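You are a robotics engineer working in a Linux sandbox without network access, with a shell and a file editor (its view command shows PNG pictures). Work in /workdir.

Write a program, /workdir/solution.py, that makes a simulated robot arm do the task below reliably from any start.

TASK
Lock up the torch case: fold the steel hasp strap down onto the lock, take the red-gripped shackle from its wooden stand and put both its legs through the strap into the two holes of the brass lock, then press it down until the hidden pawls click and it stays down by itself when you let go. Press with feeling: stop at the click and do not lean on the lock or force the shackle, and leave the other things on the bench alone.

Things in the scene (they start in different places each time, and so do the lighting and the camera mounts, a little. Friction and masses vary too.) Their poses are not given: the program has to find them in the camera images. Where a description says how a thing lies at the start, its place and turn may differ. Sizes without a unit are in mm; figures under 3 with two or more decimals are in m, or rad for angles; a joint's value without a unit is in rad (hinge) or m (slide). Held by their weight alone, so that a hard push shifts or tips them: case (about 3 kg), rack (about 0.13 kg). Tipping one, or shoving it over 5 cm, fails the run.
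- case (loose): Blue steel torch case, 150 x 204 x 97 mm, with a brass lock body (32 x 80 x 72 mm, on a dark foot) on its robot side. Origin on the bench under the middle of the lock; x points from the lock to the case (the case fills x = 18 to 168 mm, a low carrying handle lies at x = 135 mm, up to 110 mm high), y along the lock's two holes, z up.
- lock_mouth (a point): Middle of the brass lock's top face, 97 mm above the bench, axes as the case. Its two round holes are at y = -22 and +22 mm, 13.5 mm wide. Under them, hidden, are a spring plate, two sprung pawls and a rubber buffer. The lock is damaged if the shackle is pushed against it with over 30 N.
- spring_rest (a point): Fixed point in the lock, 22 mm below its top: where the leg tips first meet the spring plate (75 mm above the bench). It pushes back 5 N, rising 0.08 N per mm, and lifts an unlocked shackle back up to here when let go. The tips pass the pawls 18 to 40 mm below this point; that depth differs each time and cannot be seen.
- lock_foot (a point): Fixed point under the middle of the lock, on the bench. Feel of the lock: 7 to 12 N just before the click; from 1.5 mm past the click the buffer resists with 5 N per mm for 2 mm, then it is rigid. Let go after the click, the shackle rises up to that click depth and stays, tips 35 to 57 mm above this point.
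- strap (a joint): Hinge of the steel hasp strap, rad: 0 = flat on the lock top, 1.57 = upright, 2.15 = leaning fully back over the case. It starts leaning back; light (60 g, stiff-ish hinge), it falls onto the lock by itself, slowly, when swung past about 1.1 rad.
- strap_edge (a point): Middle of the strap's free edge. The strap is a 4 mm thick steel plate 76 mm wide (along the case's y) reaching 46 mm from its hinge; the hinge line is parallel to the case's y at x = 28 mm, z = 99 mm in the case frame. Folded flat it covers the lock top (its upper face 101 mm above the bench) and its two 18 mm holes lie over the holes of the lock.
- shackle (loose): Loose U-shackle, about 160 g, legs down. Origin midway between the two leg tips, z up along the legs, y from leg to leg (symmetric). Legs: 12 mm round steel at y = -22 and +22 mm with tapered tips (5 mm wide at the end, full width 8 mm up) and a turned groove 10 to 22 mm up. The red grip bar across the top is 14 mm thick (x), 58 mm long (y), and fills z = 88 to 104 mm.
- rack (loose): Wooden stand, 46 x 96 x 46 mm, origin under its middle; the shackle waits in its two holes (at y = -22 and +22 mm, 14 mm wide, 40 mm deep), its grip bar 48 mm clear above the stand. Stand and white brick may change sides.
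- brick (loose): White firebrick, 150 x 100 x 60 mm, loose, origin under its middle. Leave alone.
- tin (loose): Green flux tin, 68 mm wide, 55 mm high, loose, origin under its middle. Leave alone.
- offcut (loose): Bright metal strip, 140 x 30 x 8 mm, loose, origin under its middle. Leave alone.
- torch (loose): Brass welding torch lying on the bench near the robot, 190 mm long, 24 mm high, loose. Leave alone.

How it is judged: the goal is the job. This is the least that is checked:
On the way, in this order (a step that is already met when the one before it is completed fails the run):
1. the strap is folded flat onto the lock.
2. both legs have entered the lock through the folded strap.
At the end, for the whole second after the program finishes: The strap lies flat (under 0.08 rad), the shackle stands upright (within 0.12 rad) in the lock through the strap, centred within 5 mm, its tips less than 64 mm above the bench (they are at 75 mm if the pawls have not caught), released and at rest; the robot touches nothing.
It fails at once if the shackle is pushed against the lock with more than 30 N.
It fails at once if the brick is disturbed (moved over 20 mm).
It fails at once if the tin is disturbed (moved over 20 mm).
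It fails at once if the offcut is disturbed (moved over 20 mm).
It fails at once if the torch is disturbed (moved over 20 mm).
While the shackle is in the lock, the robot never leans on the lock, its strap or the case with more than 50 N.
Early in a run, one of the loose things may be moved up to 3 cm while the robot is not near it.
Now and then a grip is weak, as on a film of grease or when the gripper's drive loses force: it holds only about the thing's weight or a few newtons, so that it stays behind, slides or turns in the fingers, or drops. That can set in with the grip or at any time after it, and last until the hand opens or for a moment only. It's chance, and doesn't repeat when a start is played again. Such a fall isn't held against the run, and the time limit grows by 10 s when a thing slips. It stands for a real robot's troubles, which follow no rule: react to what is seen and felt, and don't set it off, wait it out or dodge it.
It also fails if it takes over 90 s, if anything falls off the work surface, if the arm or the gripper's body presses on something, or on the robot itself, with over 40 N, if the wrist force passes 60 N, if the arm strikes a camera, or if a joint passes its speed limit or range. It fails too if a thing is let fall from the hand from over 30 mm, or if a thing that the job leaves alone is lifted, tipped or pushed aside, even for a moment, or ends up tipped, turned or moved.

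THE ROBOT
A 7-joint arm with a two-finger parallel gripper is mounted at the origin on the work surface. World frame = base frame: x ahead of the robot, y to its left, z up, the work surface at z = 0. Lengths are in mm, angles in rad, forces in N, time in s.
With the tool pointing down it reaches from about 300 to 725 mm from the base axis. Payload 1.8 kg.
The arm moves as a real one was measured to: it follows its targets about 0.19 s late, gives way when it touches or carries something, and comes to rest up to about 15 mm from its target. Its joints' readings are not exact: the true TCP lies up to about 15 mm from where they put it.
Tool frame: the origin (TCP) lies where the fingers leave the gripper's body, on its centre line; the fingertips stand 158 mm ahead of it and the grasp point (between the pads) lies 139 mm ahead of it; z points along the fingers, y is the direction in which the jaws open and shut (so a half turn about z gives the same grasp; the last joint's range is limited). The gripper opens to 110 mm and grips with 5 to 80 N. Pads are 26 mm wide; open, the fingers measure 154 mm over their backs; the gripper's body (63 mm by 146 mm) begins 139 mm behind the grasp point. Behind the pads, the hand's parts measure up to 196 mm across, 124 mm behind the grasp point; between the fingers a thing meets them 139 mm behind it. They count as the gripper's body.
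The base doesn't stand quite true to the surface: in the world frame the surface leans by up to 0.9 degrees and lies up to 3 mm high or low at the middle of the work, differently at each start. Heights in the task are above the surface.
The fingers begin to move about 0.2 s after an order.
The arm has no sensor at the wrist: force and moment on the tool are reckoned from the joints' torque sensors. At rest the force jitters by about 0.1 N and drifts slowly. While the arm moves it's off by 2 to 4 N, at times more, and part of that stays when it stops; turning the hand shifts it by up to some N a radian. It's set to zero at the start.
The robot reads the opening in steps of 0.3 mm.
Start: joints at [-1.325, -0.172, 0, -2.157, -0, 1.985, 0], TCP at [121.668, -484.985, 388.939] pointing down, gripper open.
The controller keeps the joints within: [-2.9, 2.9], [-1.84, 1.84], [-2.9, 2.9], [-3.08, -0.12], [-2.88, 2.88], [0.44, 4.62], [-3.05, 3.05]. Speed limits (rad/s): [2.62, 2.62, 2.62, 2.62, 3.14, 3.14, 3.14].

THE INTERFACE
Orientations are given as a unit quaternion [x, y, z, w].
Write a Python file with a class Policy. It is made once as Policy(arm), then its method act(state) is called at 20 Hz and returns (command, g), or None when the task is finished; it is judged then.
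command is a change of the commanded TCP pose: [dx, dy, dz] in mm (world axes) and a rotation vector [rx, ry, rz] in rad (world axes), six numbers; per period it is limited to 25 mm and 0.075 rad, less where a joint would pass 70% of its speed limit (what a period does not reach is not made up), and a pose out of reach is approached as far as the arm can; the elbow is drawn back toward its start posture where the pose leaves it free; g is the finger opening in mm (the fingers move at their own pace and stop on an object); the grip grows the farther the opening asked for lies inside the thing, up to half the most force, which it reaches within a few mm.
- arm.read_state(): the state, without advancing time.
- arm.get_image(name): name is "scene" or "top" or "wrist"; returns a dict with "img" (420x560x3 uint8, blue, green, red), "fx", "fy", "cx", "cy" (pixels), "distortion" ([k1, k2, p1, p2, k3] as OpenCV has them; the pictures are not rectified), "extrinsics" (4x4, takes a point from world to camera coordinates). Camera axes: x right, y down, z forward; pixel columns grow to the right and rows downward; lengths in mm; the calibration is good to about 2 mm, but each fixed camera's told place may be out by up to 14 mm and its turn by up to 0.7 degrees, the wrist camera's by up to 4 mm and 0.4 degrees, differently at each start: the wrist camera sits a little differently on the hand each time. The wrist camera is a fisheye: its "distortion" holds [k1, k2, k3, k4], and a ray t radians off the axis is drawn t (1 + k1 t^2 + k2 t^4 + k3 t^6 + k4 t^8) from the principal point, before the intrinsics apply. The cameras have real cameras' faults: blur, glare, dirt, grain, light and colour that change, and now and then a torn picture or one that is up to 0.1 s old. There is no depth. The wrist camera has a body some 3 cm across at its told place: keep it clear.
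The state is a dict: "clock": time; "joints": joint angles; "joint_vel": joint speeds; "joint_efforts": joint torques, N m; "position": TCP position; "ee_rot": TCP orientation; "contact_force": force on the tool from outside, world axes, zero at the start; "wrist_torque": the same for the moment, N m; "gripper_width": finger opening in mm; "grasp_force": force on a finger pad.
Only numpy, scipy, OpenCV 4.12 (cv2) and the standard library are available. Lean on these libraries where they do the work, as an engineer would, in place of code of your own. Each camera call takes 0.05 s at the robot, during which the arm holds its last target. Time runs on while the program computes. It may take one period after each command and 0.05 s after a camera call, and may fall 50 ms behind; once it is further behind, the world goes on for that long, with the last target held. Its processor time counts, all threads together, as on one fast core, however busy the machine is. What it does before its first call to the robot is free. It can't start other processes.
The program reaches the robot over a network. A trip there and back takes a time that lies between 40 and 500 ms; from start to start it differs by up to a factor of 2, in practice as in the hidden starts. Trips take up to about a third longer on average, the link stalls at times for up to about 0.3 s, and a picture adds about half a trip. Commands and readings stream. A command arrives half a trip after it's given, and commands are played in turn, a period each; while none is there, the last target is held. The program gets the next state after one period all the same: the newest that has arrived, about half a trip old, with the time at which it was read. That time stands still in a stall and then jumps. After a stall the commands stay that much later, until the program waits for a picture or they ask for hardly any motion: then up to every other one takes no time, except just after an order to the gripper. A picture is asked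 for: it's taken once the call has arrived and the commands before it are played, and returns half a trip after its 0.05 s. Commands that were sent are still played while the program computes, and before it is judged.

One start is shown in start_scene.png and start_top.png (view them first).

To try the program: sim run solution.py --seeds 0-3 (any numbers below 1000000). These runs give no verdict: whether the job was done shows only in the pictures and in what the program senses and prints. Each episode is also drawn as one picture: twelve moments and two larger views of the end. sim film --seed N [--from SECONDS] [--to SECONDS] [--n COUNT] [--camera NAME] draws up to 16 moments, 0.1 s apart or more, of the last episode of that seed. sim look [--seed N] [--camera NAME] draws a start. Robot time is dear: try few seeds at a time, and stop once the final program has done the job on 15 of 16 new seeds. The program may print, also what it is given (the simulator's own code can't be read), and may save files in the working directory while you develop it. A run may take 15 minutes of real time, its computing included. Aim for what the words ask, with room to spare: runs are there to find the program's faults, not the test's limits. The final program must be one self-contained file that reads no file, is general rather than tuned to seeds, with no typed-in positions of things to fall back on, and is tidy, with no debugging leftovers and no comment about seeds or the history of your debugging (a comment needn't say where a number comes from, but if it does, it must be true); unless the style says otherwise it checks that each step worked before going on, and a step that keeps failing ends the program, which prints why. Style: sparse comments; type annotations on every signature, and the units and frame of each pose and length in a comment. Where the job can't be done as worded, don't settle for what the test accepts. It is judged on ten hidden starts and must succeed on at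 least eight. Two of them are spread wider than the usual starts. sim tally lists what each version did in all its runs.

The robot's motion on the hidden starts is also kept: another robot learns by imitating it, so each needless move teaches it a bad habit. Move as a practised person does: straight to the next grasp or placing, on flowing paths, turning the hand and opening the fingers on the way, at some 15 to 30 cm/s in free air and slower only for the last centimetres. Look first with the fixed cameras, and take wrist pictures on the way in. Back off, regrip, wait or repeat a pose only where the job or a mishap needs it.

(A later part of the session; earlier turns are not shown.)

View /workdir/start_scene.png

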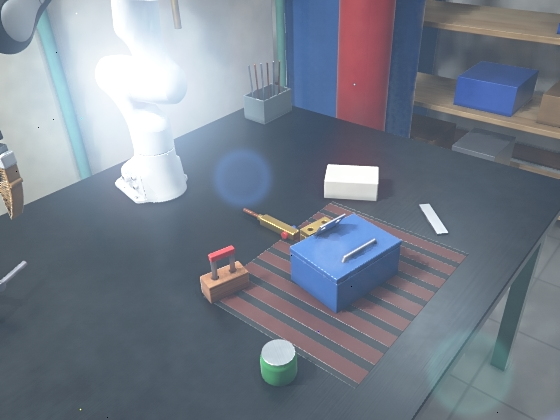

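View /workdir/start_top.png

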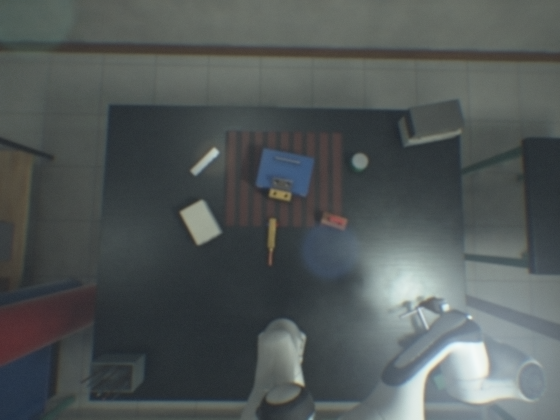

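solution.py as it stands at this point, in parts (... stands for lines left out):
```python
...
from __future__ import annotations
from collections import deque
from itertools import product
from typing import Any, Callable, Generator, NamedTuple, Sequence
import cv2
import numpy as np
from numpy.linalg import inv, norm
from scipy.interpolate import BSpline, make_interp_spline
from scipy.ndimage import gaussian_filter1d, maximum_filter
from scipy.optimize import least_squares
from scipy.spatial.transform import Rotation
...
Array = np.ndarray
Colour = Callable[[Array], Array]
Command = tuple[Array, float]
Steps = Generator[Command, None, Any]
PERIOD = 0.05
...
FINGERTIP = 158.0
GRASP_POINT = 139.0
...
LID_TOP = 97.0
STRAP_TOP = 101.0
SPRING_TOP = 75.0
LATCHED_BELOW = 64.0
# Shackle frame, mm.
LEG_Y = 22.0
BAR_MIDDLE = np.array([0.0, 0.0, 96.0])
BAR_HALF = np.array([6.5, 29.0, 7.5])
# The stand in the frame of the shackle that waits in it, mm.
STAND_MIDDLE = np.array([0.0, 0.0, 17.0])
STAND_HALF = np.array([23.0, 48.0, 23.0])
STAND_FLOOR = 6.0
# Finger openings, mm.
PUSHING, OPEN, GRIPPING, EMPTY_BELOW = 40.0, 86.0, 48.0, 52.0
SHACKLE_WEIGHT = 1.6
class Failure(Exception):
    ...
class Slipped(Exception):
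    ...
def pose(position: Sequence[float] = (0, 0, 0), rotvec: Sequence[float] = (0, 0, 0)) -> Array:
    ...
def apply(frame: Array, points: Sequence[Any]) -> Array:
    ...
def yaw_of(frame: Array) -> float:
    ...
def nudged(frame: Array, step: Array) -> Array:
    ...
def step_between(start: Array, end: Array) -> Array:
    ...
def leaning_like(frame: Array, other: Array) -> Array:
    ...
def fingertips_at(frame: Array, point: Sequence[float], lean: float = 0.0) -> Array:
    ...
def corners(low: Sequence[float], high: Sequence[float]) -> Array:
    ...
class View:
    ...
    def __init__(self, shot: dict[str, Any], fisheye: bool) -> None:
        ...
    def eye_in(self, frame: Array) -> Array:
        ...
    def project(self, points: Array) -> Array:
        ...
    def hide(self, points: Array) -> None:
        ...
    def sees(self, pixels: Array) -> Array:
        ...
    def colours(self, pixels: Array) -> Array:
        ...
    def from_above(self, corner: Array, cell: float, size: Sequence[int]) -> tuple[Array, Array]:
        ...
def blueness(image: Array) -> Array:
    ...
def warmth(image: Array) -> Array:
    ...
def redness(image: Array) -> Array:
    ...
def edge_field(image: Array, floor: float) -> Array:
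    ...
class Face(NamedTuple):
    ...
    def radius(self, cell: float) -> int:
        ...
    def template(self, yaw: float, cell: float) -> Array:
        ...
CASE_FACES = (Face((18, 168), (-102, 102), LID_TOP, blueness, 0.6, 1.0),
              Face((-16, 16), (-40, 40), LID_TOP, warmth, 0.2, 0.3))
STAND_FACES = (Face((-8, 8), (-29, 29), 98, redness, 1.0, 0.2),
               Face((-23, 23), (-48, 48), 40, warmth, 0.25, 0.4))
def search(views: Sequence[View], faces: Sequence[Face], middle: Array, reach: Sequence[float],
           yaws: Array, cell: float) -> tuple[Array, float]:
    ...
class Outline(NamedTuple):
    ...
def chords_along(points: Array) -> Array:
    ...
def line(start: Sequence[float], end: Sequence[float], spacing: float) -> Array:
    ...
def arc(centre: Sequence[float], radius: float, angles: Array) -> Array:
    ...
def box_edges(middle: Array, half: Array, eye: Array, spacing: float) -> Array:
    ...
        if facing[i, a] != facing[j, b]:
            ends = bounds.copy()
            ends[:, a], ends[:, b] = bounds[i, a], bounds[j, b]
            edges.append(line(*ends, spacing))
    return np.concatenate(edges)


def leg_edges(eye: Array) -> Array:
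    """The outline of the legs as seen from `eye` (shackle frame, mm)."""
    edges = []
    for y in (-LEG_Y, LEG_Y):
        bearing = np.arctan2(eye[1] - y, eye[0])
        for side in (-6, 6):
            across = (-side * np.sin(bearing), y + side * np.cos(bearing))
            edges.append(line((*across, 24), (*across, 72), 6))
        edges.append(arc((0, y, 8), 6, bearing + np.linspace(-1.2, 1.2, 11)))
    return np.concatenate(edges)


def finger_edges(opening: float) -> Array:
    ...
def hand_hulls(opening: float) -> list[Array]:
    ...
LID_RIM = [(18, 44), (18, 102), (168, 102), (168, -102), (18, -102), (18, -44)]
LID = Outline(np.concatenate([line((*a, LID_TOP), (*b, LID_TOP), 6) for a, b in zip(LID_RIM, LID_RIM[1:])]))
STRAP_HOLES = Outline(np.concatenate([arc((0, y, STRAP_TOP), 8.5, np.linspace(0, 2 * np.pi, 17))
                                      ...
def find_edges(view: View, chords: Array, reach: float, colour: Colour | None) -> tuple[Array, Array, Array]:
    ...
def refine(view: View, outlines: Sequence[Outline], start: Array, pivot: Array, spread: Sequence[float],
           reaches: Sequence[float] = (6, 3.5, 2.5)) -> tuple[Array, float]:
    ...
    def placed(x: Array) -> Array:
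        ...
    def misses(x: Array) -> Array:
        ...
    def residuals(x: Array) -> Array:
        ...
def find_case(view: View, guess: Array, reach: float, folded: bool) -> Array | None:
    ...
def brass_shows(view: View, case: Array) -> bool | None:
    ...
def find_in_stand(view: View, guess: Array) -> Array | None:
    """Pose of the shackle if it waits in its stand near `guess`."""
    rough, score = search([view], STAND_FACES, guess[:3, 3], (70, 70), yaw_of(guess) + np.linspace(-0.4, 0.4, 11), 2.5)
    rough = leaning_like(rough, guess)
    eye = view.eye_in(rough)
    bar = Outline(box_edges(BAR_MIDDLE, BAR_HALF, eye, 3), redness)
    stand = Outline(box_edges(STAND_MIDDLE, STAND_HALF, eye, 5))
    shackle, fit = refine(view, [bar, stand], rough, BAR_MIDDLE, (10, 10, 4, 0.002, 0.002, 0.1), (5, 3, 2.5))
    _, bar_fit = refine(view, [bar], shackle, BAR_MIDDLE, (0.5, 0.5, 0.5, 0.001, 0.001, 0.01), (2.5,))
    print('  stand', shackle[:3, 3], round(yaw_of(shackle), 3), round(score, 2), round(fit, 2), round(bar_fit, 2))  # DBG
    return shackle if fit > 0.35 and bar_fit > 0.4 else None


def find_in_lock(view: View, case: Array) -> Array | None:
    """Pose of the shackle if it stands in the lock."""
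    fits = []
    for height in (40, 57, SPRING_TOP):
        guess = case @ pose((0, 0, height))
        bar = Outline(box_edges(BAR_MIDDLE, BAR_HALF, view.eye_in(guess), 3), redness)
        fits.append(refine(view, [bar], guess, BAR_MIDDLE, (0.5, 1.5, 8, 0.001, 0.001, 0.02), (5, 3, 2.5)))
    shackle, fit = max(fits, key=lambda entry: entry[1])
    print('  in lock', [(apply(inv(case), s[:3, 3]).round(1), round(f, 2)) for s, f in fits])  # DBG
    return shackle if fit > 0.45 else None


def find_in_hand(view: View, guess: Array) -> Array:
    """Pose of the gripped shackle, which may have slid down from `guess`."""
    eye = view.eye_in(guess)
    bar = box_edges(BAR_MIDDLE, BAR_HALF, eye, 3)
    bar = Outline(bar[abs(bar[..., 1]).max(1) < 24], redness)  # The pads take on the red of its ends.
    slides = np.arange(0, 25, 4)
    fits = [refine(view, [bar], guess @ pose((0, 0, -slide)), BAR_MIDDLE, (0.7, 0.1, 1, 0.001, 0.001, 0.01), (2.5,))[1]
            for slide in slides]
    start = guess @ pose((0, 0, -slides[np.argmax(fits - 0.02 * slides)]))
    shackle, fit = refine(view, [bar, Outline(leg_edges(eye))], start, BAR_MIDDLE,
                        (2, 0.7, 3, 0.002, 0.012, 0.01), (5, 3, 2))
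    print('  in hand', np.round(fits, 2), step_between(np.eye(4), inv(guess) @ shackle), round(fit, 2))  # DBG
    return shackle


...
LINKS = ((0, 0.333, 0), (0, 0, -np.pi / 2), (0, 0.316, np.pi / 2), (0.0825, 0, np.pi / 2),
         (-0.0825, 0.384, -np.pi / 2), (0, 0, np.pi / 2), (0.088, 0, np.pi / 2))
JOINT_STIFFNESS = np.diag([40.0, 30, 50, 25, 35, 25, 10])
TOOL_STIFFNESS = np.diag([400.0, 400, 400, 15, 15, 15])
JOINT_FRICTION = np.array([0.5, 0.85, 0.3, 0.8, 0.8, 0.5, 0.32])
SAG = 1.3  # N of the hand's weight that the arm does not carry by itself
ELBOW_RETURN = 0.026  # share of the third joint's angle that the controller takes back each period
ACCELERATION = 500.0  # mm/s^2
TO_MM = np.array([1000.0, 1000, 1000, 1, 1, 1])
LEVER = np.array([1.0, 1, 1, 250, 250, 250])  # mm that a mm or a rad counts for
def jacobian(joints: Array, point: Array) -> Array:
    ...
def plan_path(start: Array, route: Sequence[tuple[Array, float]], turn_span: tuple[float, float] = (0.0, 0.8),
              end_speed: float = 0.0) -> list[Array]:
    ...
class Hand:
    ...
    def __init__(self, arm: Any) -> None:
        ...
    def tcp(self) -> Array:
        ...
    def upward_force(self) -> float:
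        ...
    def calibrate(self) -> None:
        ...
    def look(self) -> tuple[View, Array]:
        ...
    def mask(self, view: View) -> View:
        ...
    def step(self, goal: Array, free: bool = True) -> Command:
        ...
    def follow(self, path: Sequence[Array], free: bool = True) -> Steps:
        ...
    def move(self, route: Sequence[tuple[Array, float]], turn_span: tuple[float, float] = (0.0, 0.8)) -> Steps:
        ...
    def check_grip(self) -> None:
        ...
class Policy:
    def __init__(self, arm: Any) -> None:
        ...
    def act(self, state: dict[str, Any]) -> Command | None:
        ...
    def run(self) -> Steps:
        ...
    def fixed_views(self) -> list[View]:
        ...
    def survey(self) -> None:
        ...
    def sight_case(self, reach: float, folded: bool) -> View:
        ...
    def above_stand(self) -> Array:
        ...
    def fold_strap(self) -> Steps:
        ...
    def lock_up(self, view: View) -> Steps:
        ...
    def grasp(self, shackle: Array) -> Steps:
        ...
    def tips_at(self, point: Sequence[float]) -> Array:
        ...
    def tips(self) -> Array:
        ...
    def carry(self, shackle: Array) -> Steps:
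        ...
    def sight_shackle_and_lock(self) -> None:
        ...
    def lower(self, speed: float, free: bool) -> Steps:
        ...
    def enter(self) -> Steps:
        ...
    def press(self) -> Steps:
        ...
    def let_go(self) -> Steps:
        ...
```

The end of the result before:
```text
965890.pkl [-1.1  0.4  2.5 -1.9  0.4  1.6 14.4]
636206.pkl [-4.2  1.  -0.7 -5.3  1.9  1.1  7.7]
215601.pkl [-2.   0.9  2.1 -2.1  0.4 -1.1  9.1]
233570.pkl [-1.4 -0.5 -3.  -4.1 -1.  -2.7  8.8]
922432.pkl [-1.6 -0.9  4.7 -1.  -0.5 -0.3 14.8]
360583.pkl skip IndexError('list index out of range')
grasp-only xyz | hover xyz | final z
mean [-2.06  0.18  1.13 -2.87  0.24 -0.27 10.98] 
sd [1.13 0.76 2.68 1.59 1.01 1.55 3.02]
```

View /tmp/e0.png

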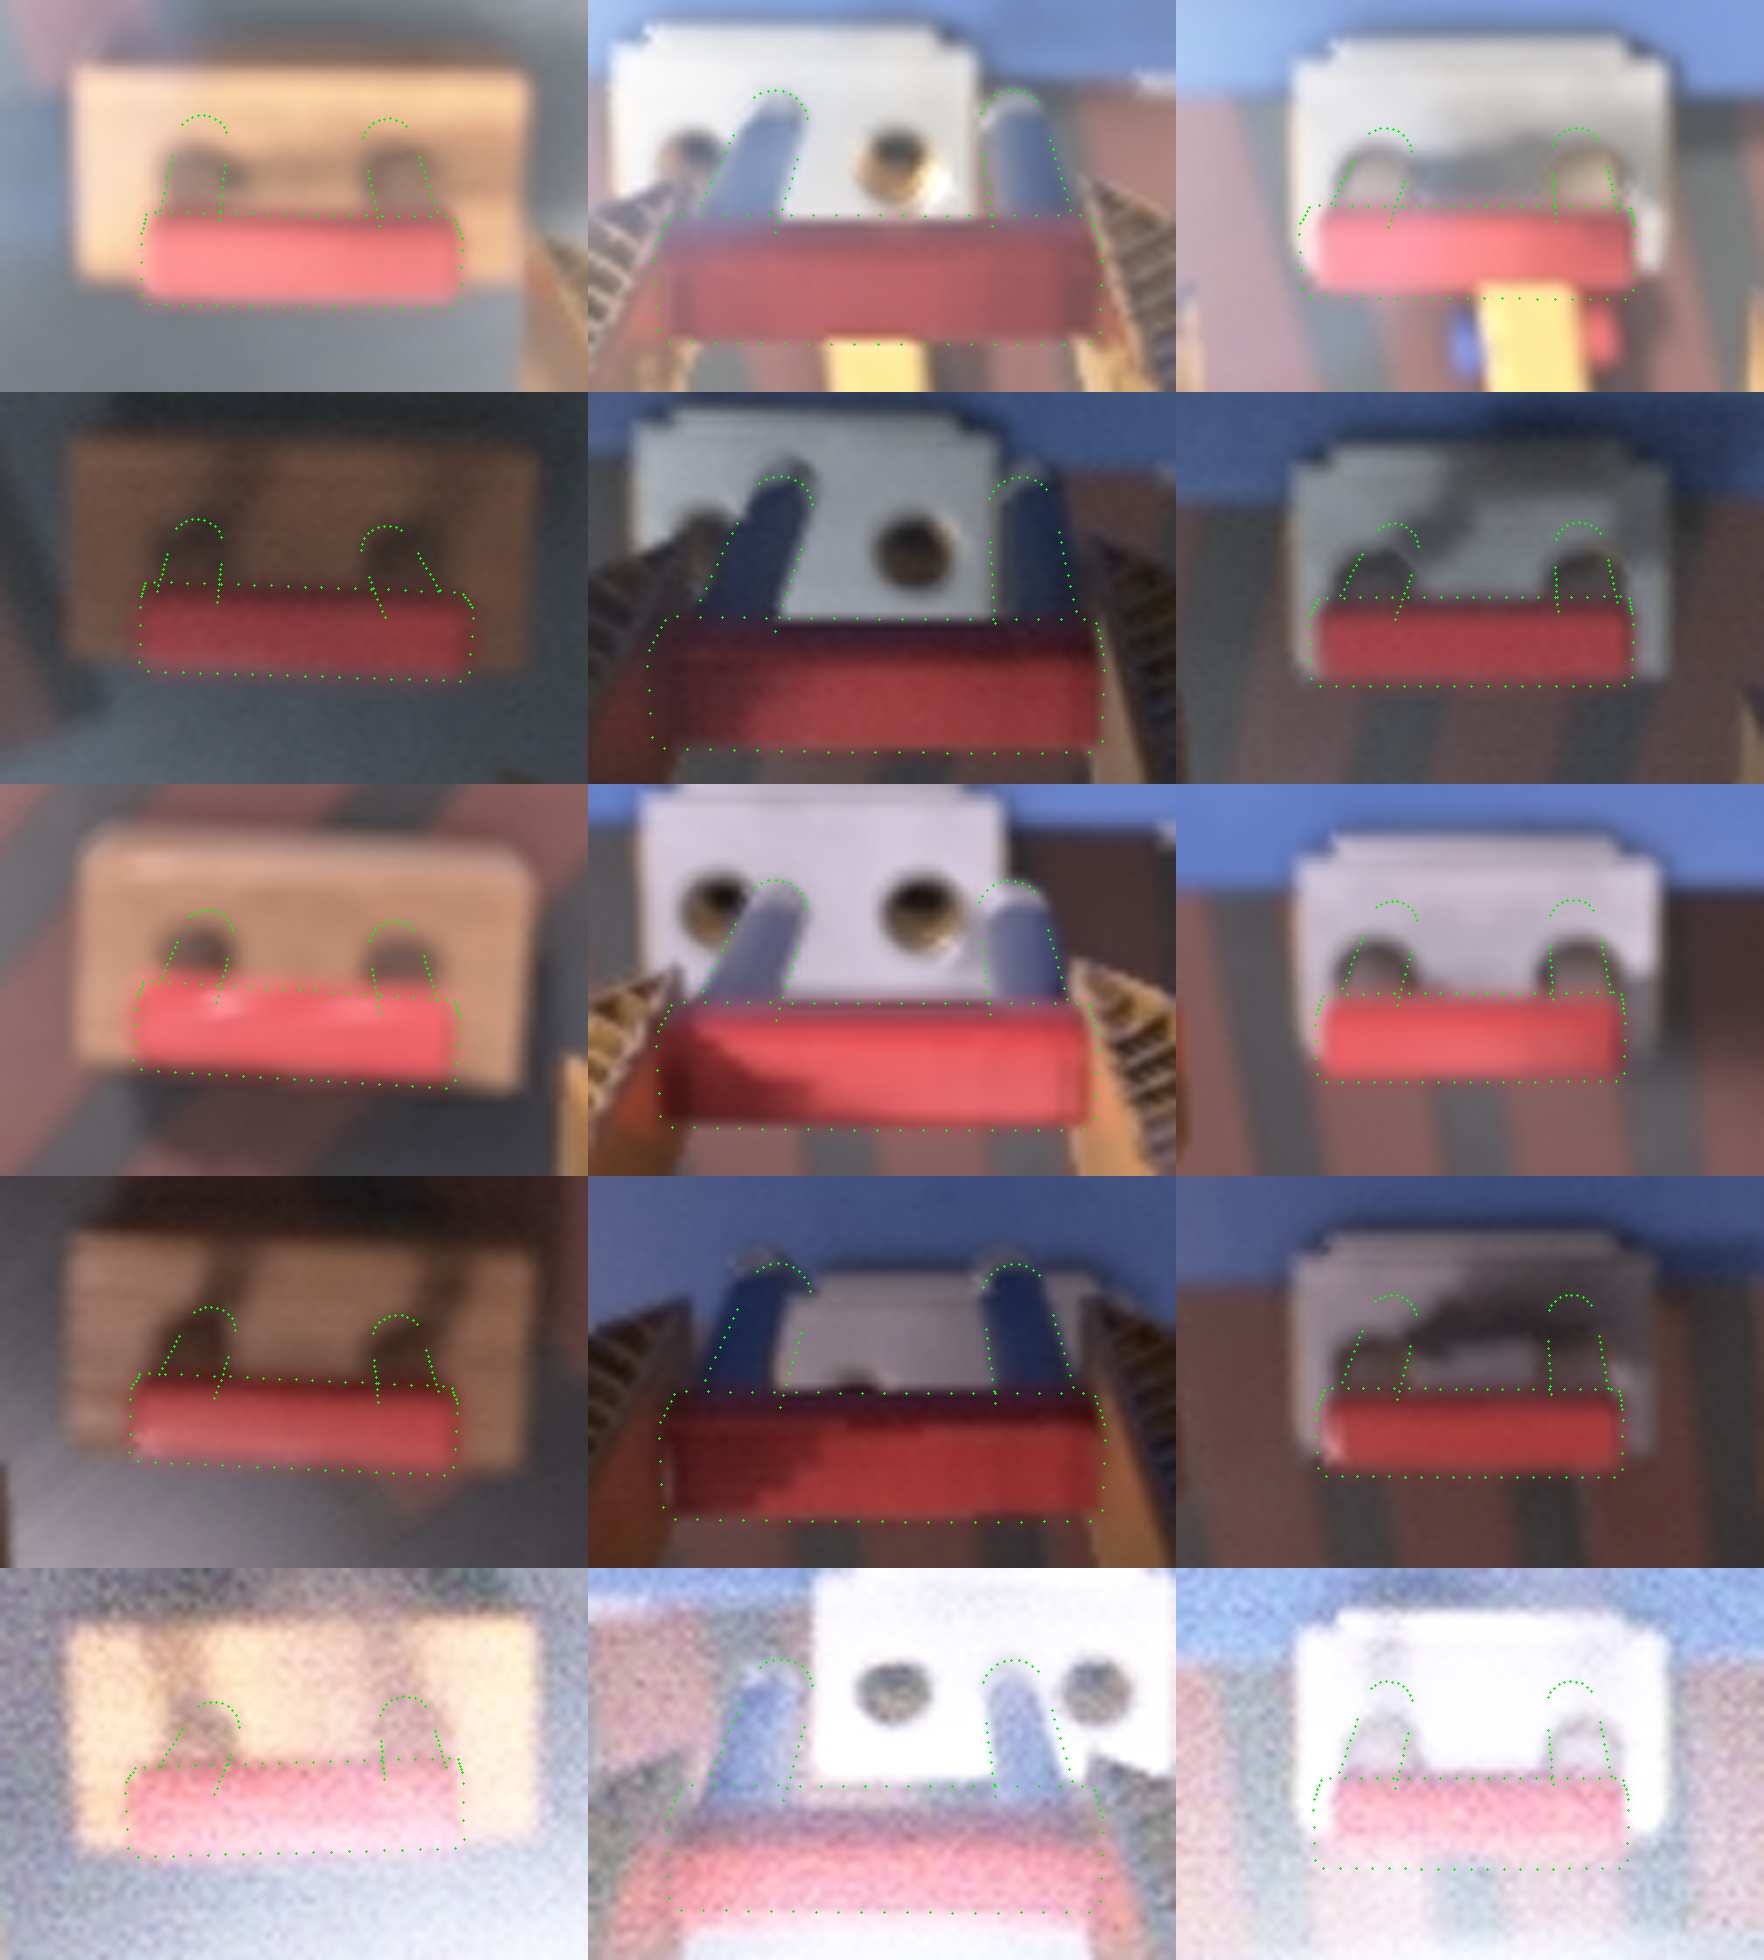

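```bash
cd /workdir; python3 - <<'E'
s=open('solution.py').read()
s=s.replace("BAR_HALF = np.array([6.5, 29.0, 7.5])\n","")
s=s.replace("box_edges(BAR_MIDDLE, BAR_HALF, eye, 3)","bar_edges(eye)").replace("box_edges(BAR_MIDDLE, BAR_HALF, view.eye_in(guess), 3)","bar_edges(view.eye_in(guess))")
s=s.replace('''def leg_edges(eye: Array) -> Array:
    """The outline of the legs as seen from `eye` (shackle frame, mm)."""''','''def bar_edges(eye: Array) -> Array:
    """The outline of the bar's top as seen from `eye` (shackle frame, mm); its sides are too dim to show red."""
    return box_edges(np.array([0, 0, 102.0]), np.array([7, 28.5, 2.0]), eye, 3)


def leg_edges(eye: Array) -> Array:
    """The outline of the legs down to their grooves as seen from `eye` (shackle frame, mm)."""''').replace("arc((0, y, 8), 6","arc((0, y, 22), 6")
open('solution.py','w').write(s)
E
python3 dev/ev.py "V=1"
```

View /tmp/e0.png

```text
965890.pkl [ 1.9  0.5  6.8  1.9 -0.   5.1  8.3]
  fingers [ -3.381   0.582 138.647] 1.0
  case [638.396 -38.253  -1.432] [ 0.001 -0.004 -0.255] 1.4 0.96
  stand [ 419.526 -274.52     5.988] -0.249 1.18 0.54 0.88
  in hand [0.63 0.7  0.53 0.   0.   0.03 0.03] [-0.056 -0.525 -1.689 -0.     0.001  0.005] 0.71
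  case [638.368 -39.196  -1.322] [-0.001 -0.006 -0.258] 1.05 0.89
  case [638.98  -38.806  -1.098] [-0.004 -0.007 -0.26 ] 1.26 0.85
  in lock [(array([-0.4, -1. , 54.1]), 0.77), (array([-0.1, -1. , 55.3]), 0.79), (array([ 0.1, -1. , 56.7]), 0.79)]

636206.pkl [-2.6  1.   1.7 -2.5  1.2  2.1  6.2]
  fingers [ -2.664  -2.269 138.867] 0.96
  case [614.361 121.676  -2.348] [-0.002 -0.003  0.264] 1.64 0.92
  stand [ 464.128 -316.6      5.575] -0.434 1.06 0.75 0.9
  in hand [1.   0.   0.   0.07 0.07 0.1  0.03] [ 0.093  0.183  0.402 -0.    -0.014 -0.006] 0.87
  case [613.659 120.824  -3.941] [-0.007 -0.002  0.259] 1.15 0.87
  case [614.327 121.127  -3.519] [-0.01  -0.005  0.26 ] 1.26 0.93
  in lock [(array([-0.3, -0.9, 47.4]), 0.92), (array([-0.1, -0.9, 48.3]), 0.96), (array([ 0.1,  0.4, 70.9]), 0.19)]

215601.pkl [-2.   0.9  1.8  0.2 -0.2 -2.1  5.7]
  fingers [ -0.728  -0.073 137.075] 1.0
  case [689.143  62.131   3.854] [-0.002 -0.008 -0.128] 1.47 0.98
  stand [ 583.263 -208.798    5.801] 0.64 1.24 0.75 0.65
  in hand [0.17 0.5  0.5  0.5  0.5  0.5  0.  ] [ 2.18  -1.018 -3.926 -0.001 -0.002 -0.   ] 0.71
  case [689.171  59.036   2.227] [-0.003 -0.011 -0.132] 1.29 0.88
  case [689.204  59.303   1.82 ] [-0.002 -0.014 -0.133] 1.37 0.84
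  in lock [(array([ 0. , -0.7, 46.9]), 0.87), (array([ 0.2, -0.7, 48.2]), 0.83), (array([-0.2,  0.6, 90.9]), 0.48)]

233570.pkl [ 0.6 -0.5  1.9 -0.  -0.2  2.7  5.4]
  fingers [  2.296   0.657 140.16 ] 1.0
  case [627.012  15.221  -2.814] [ 0.    -0.004 -0.14 ] 1.6 0.92
  stand [508.576 221.571   5.309] -0.75 1.15 0.69 0.9
  in hand [1.   0.87 0.03 0.   0.   0.03 0.  ] [-0.628  0.362  0.815  0.     0.002  0.   ] 0.94
  case [600.496  26.219  -3.588] [-0.    -0.008 -0.141] 1.12 0.95
  case [600.933  26.271  -3.881] [-0.004 -0.01  -0.144] 1.37 0.85
  in lock [(array([-0. , -1.6, 43.7]), 0.98), (array([ 0.1, -1.6, 44.5]), 0.98), (array([-0.1,  0.2, 87. ]), 0.35)]

922432.pkl [-1.  -0.9  5.8 -0.5 -0.2  4.2  5.1]
  fingers [ -1.059   1.658 135.672] 1.0
  case [537.01   63.686   5.344] [ 0.002 -0.003 -0.079] 1.54 0.88
  stand [443.471 377.113  17.222] -0.045 0.73 0.71 0.63
  in hand [0.43 0.37 0.5  0.5  0.37 0.33 0.2 ] [ 0.513  0.647 -1.52   0.    -0.004 -0.001] 0.46
  case [537.737  63.548   4.562] [ 0.002 -0.005 -0.083] 1.12 0.91
  case [537.697  63.613   3.609] [ 0.004 -0.006 -0.084] 1.19 0.83
  in lock [(array([-0.2,  0.3, 46.2]), 0.87), (array([-0. ,  0.4, 47.3]), 0.81), (array([-0.1, -1.1, 79.6]), 0.23)]

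360583.pkl skip IndexError('list index out of range')
grasp-only xyz | hover xyz | final z
mean [-0.62  0.18  3.59 -0.19  0.11  2.4   6.13] 
sd [1.68 0.75 2.22 1.43 0.53 2.5  1.15]
```

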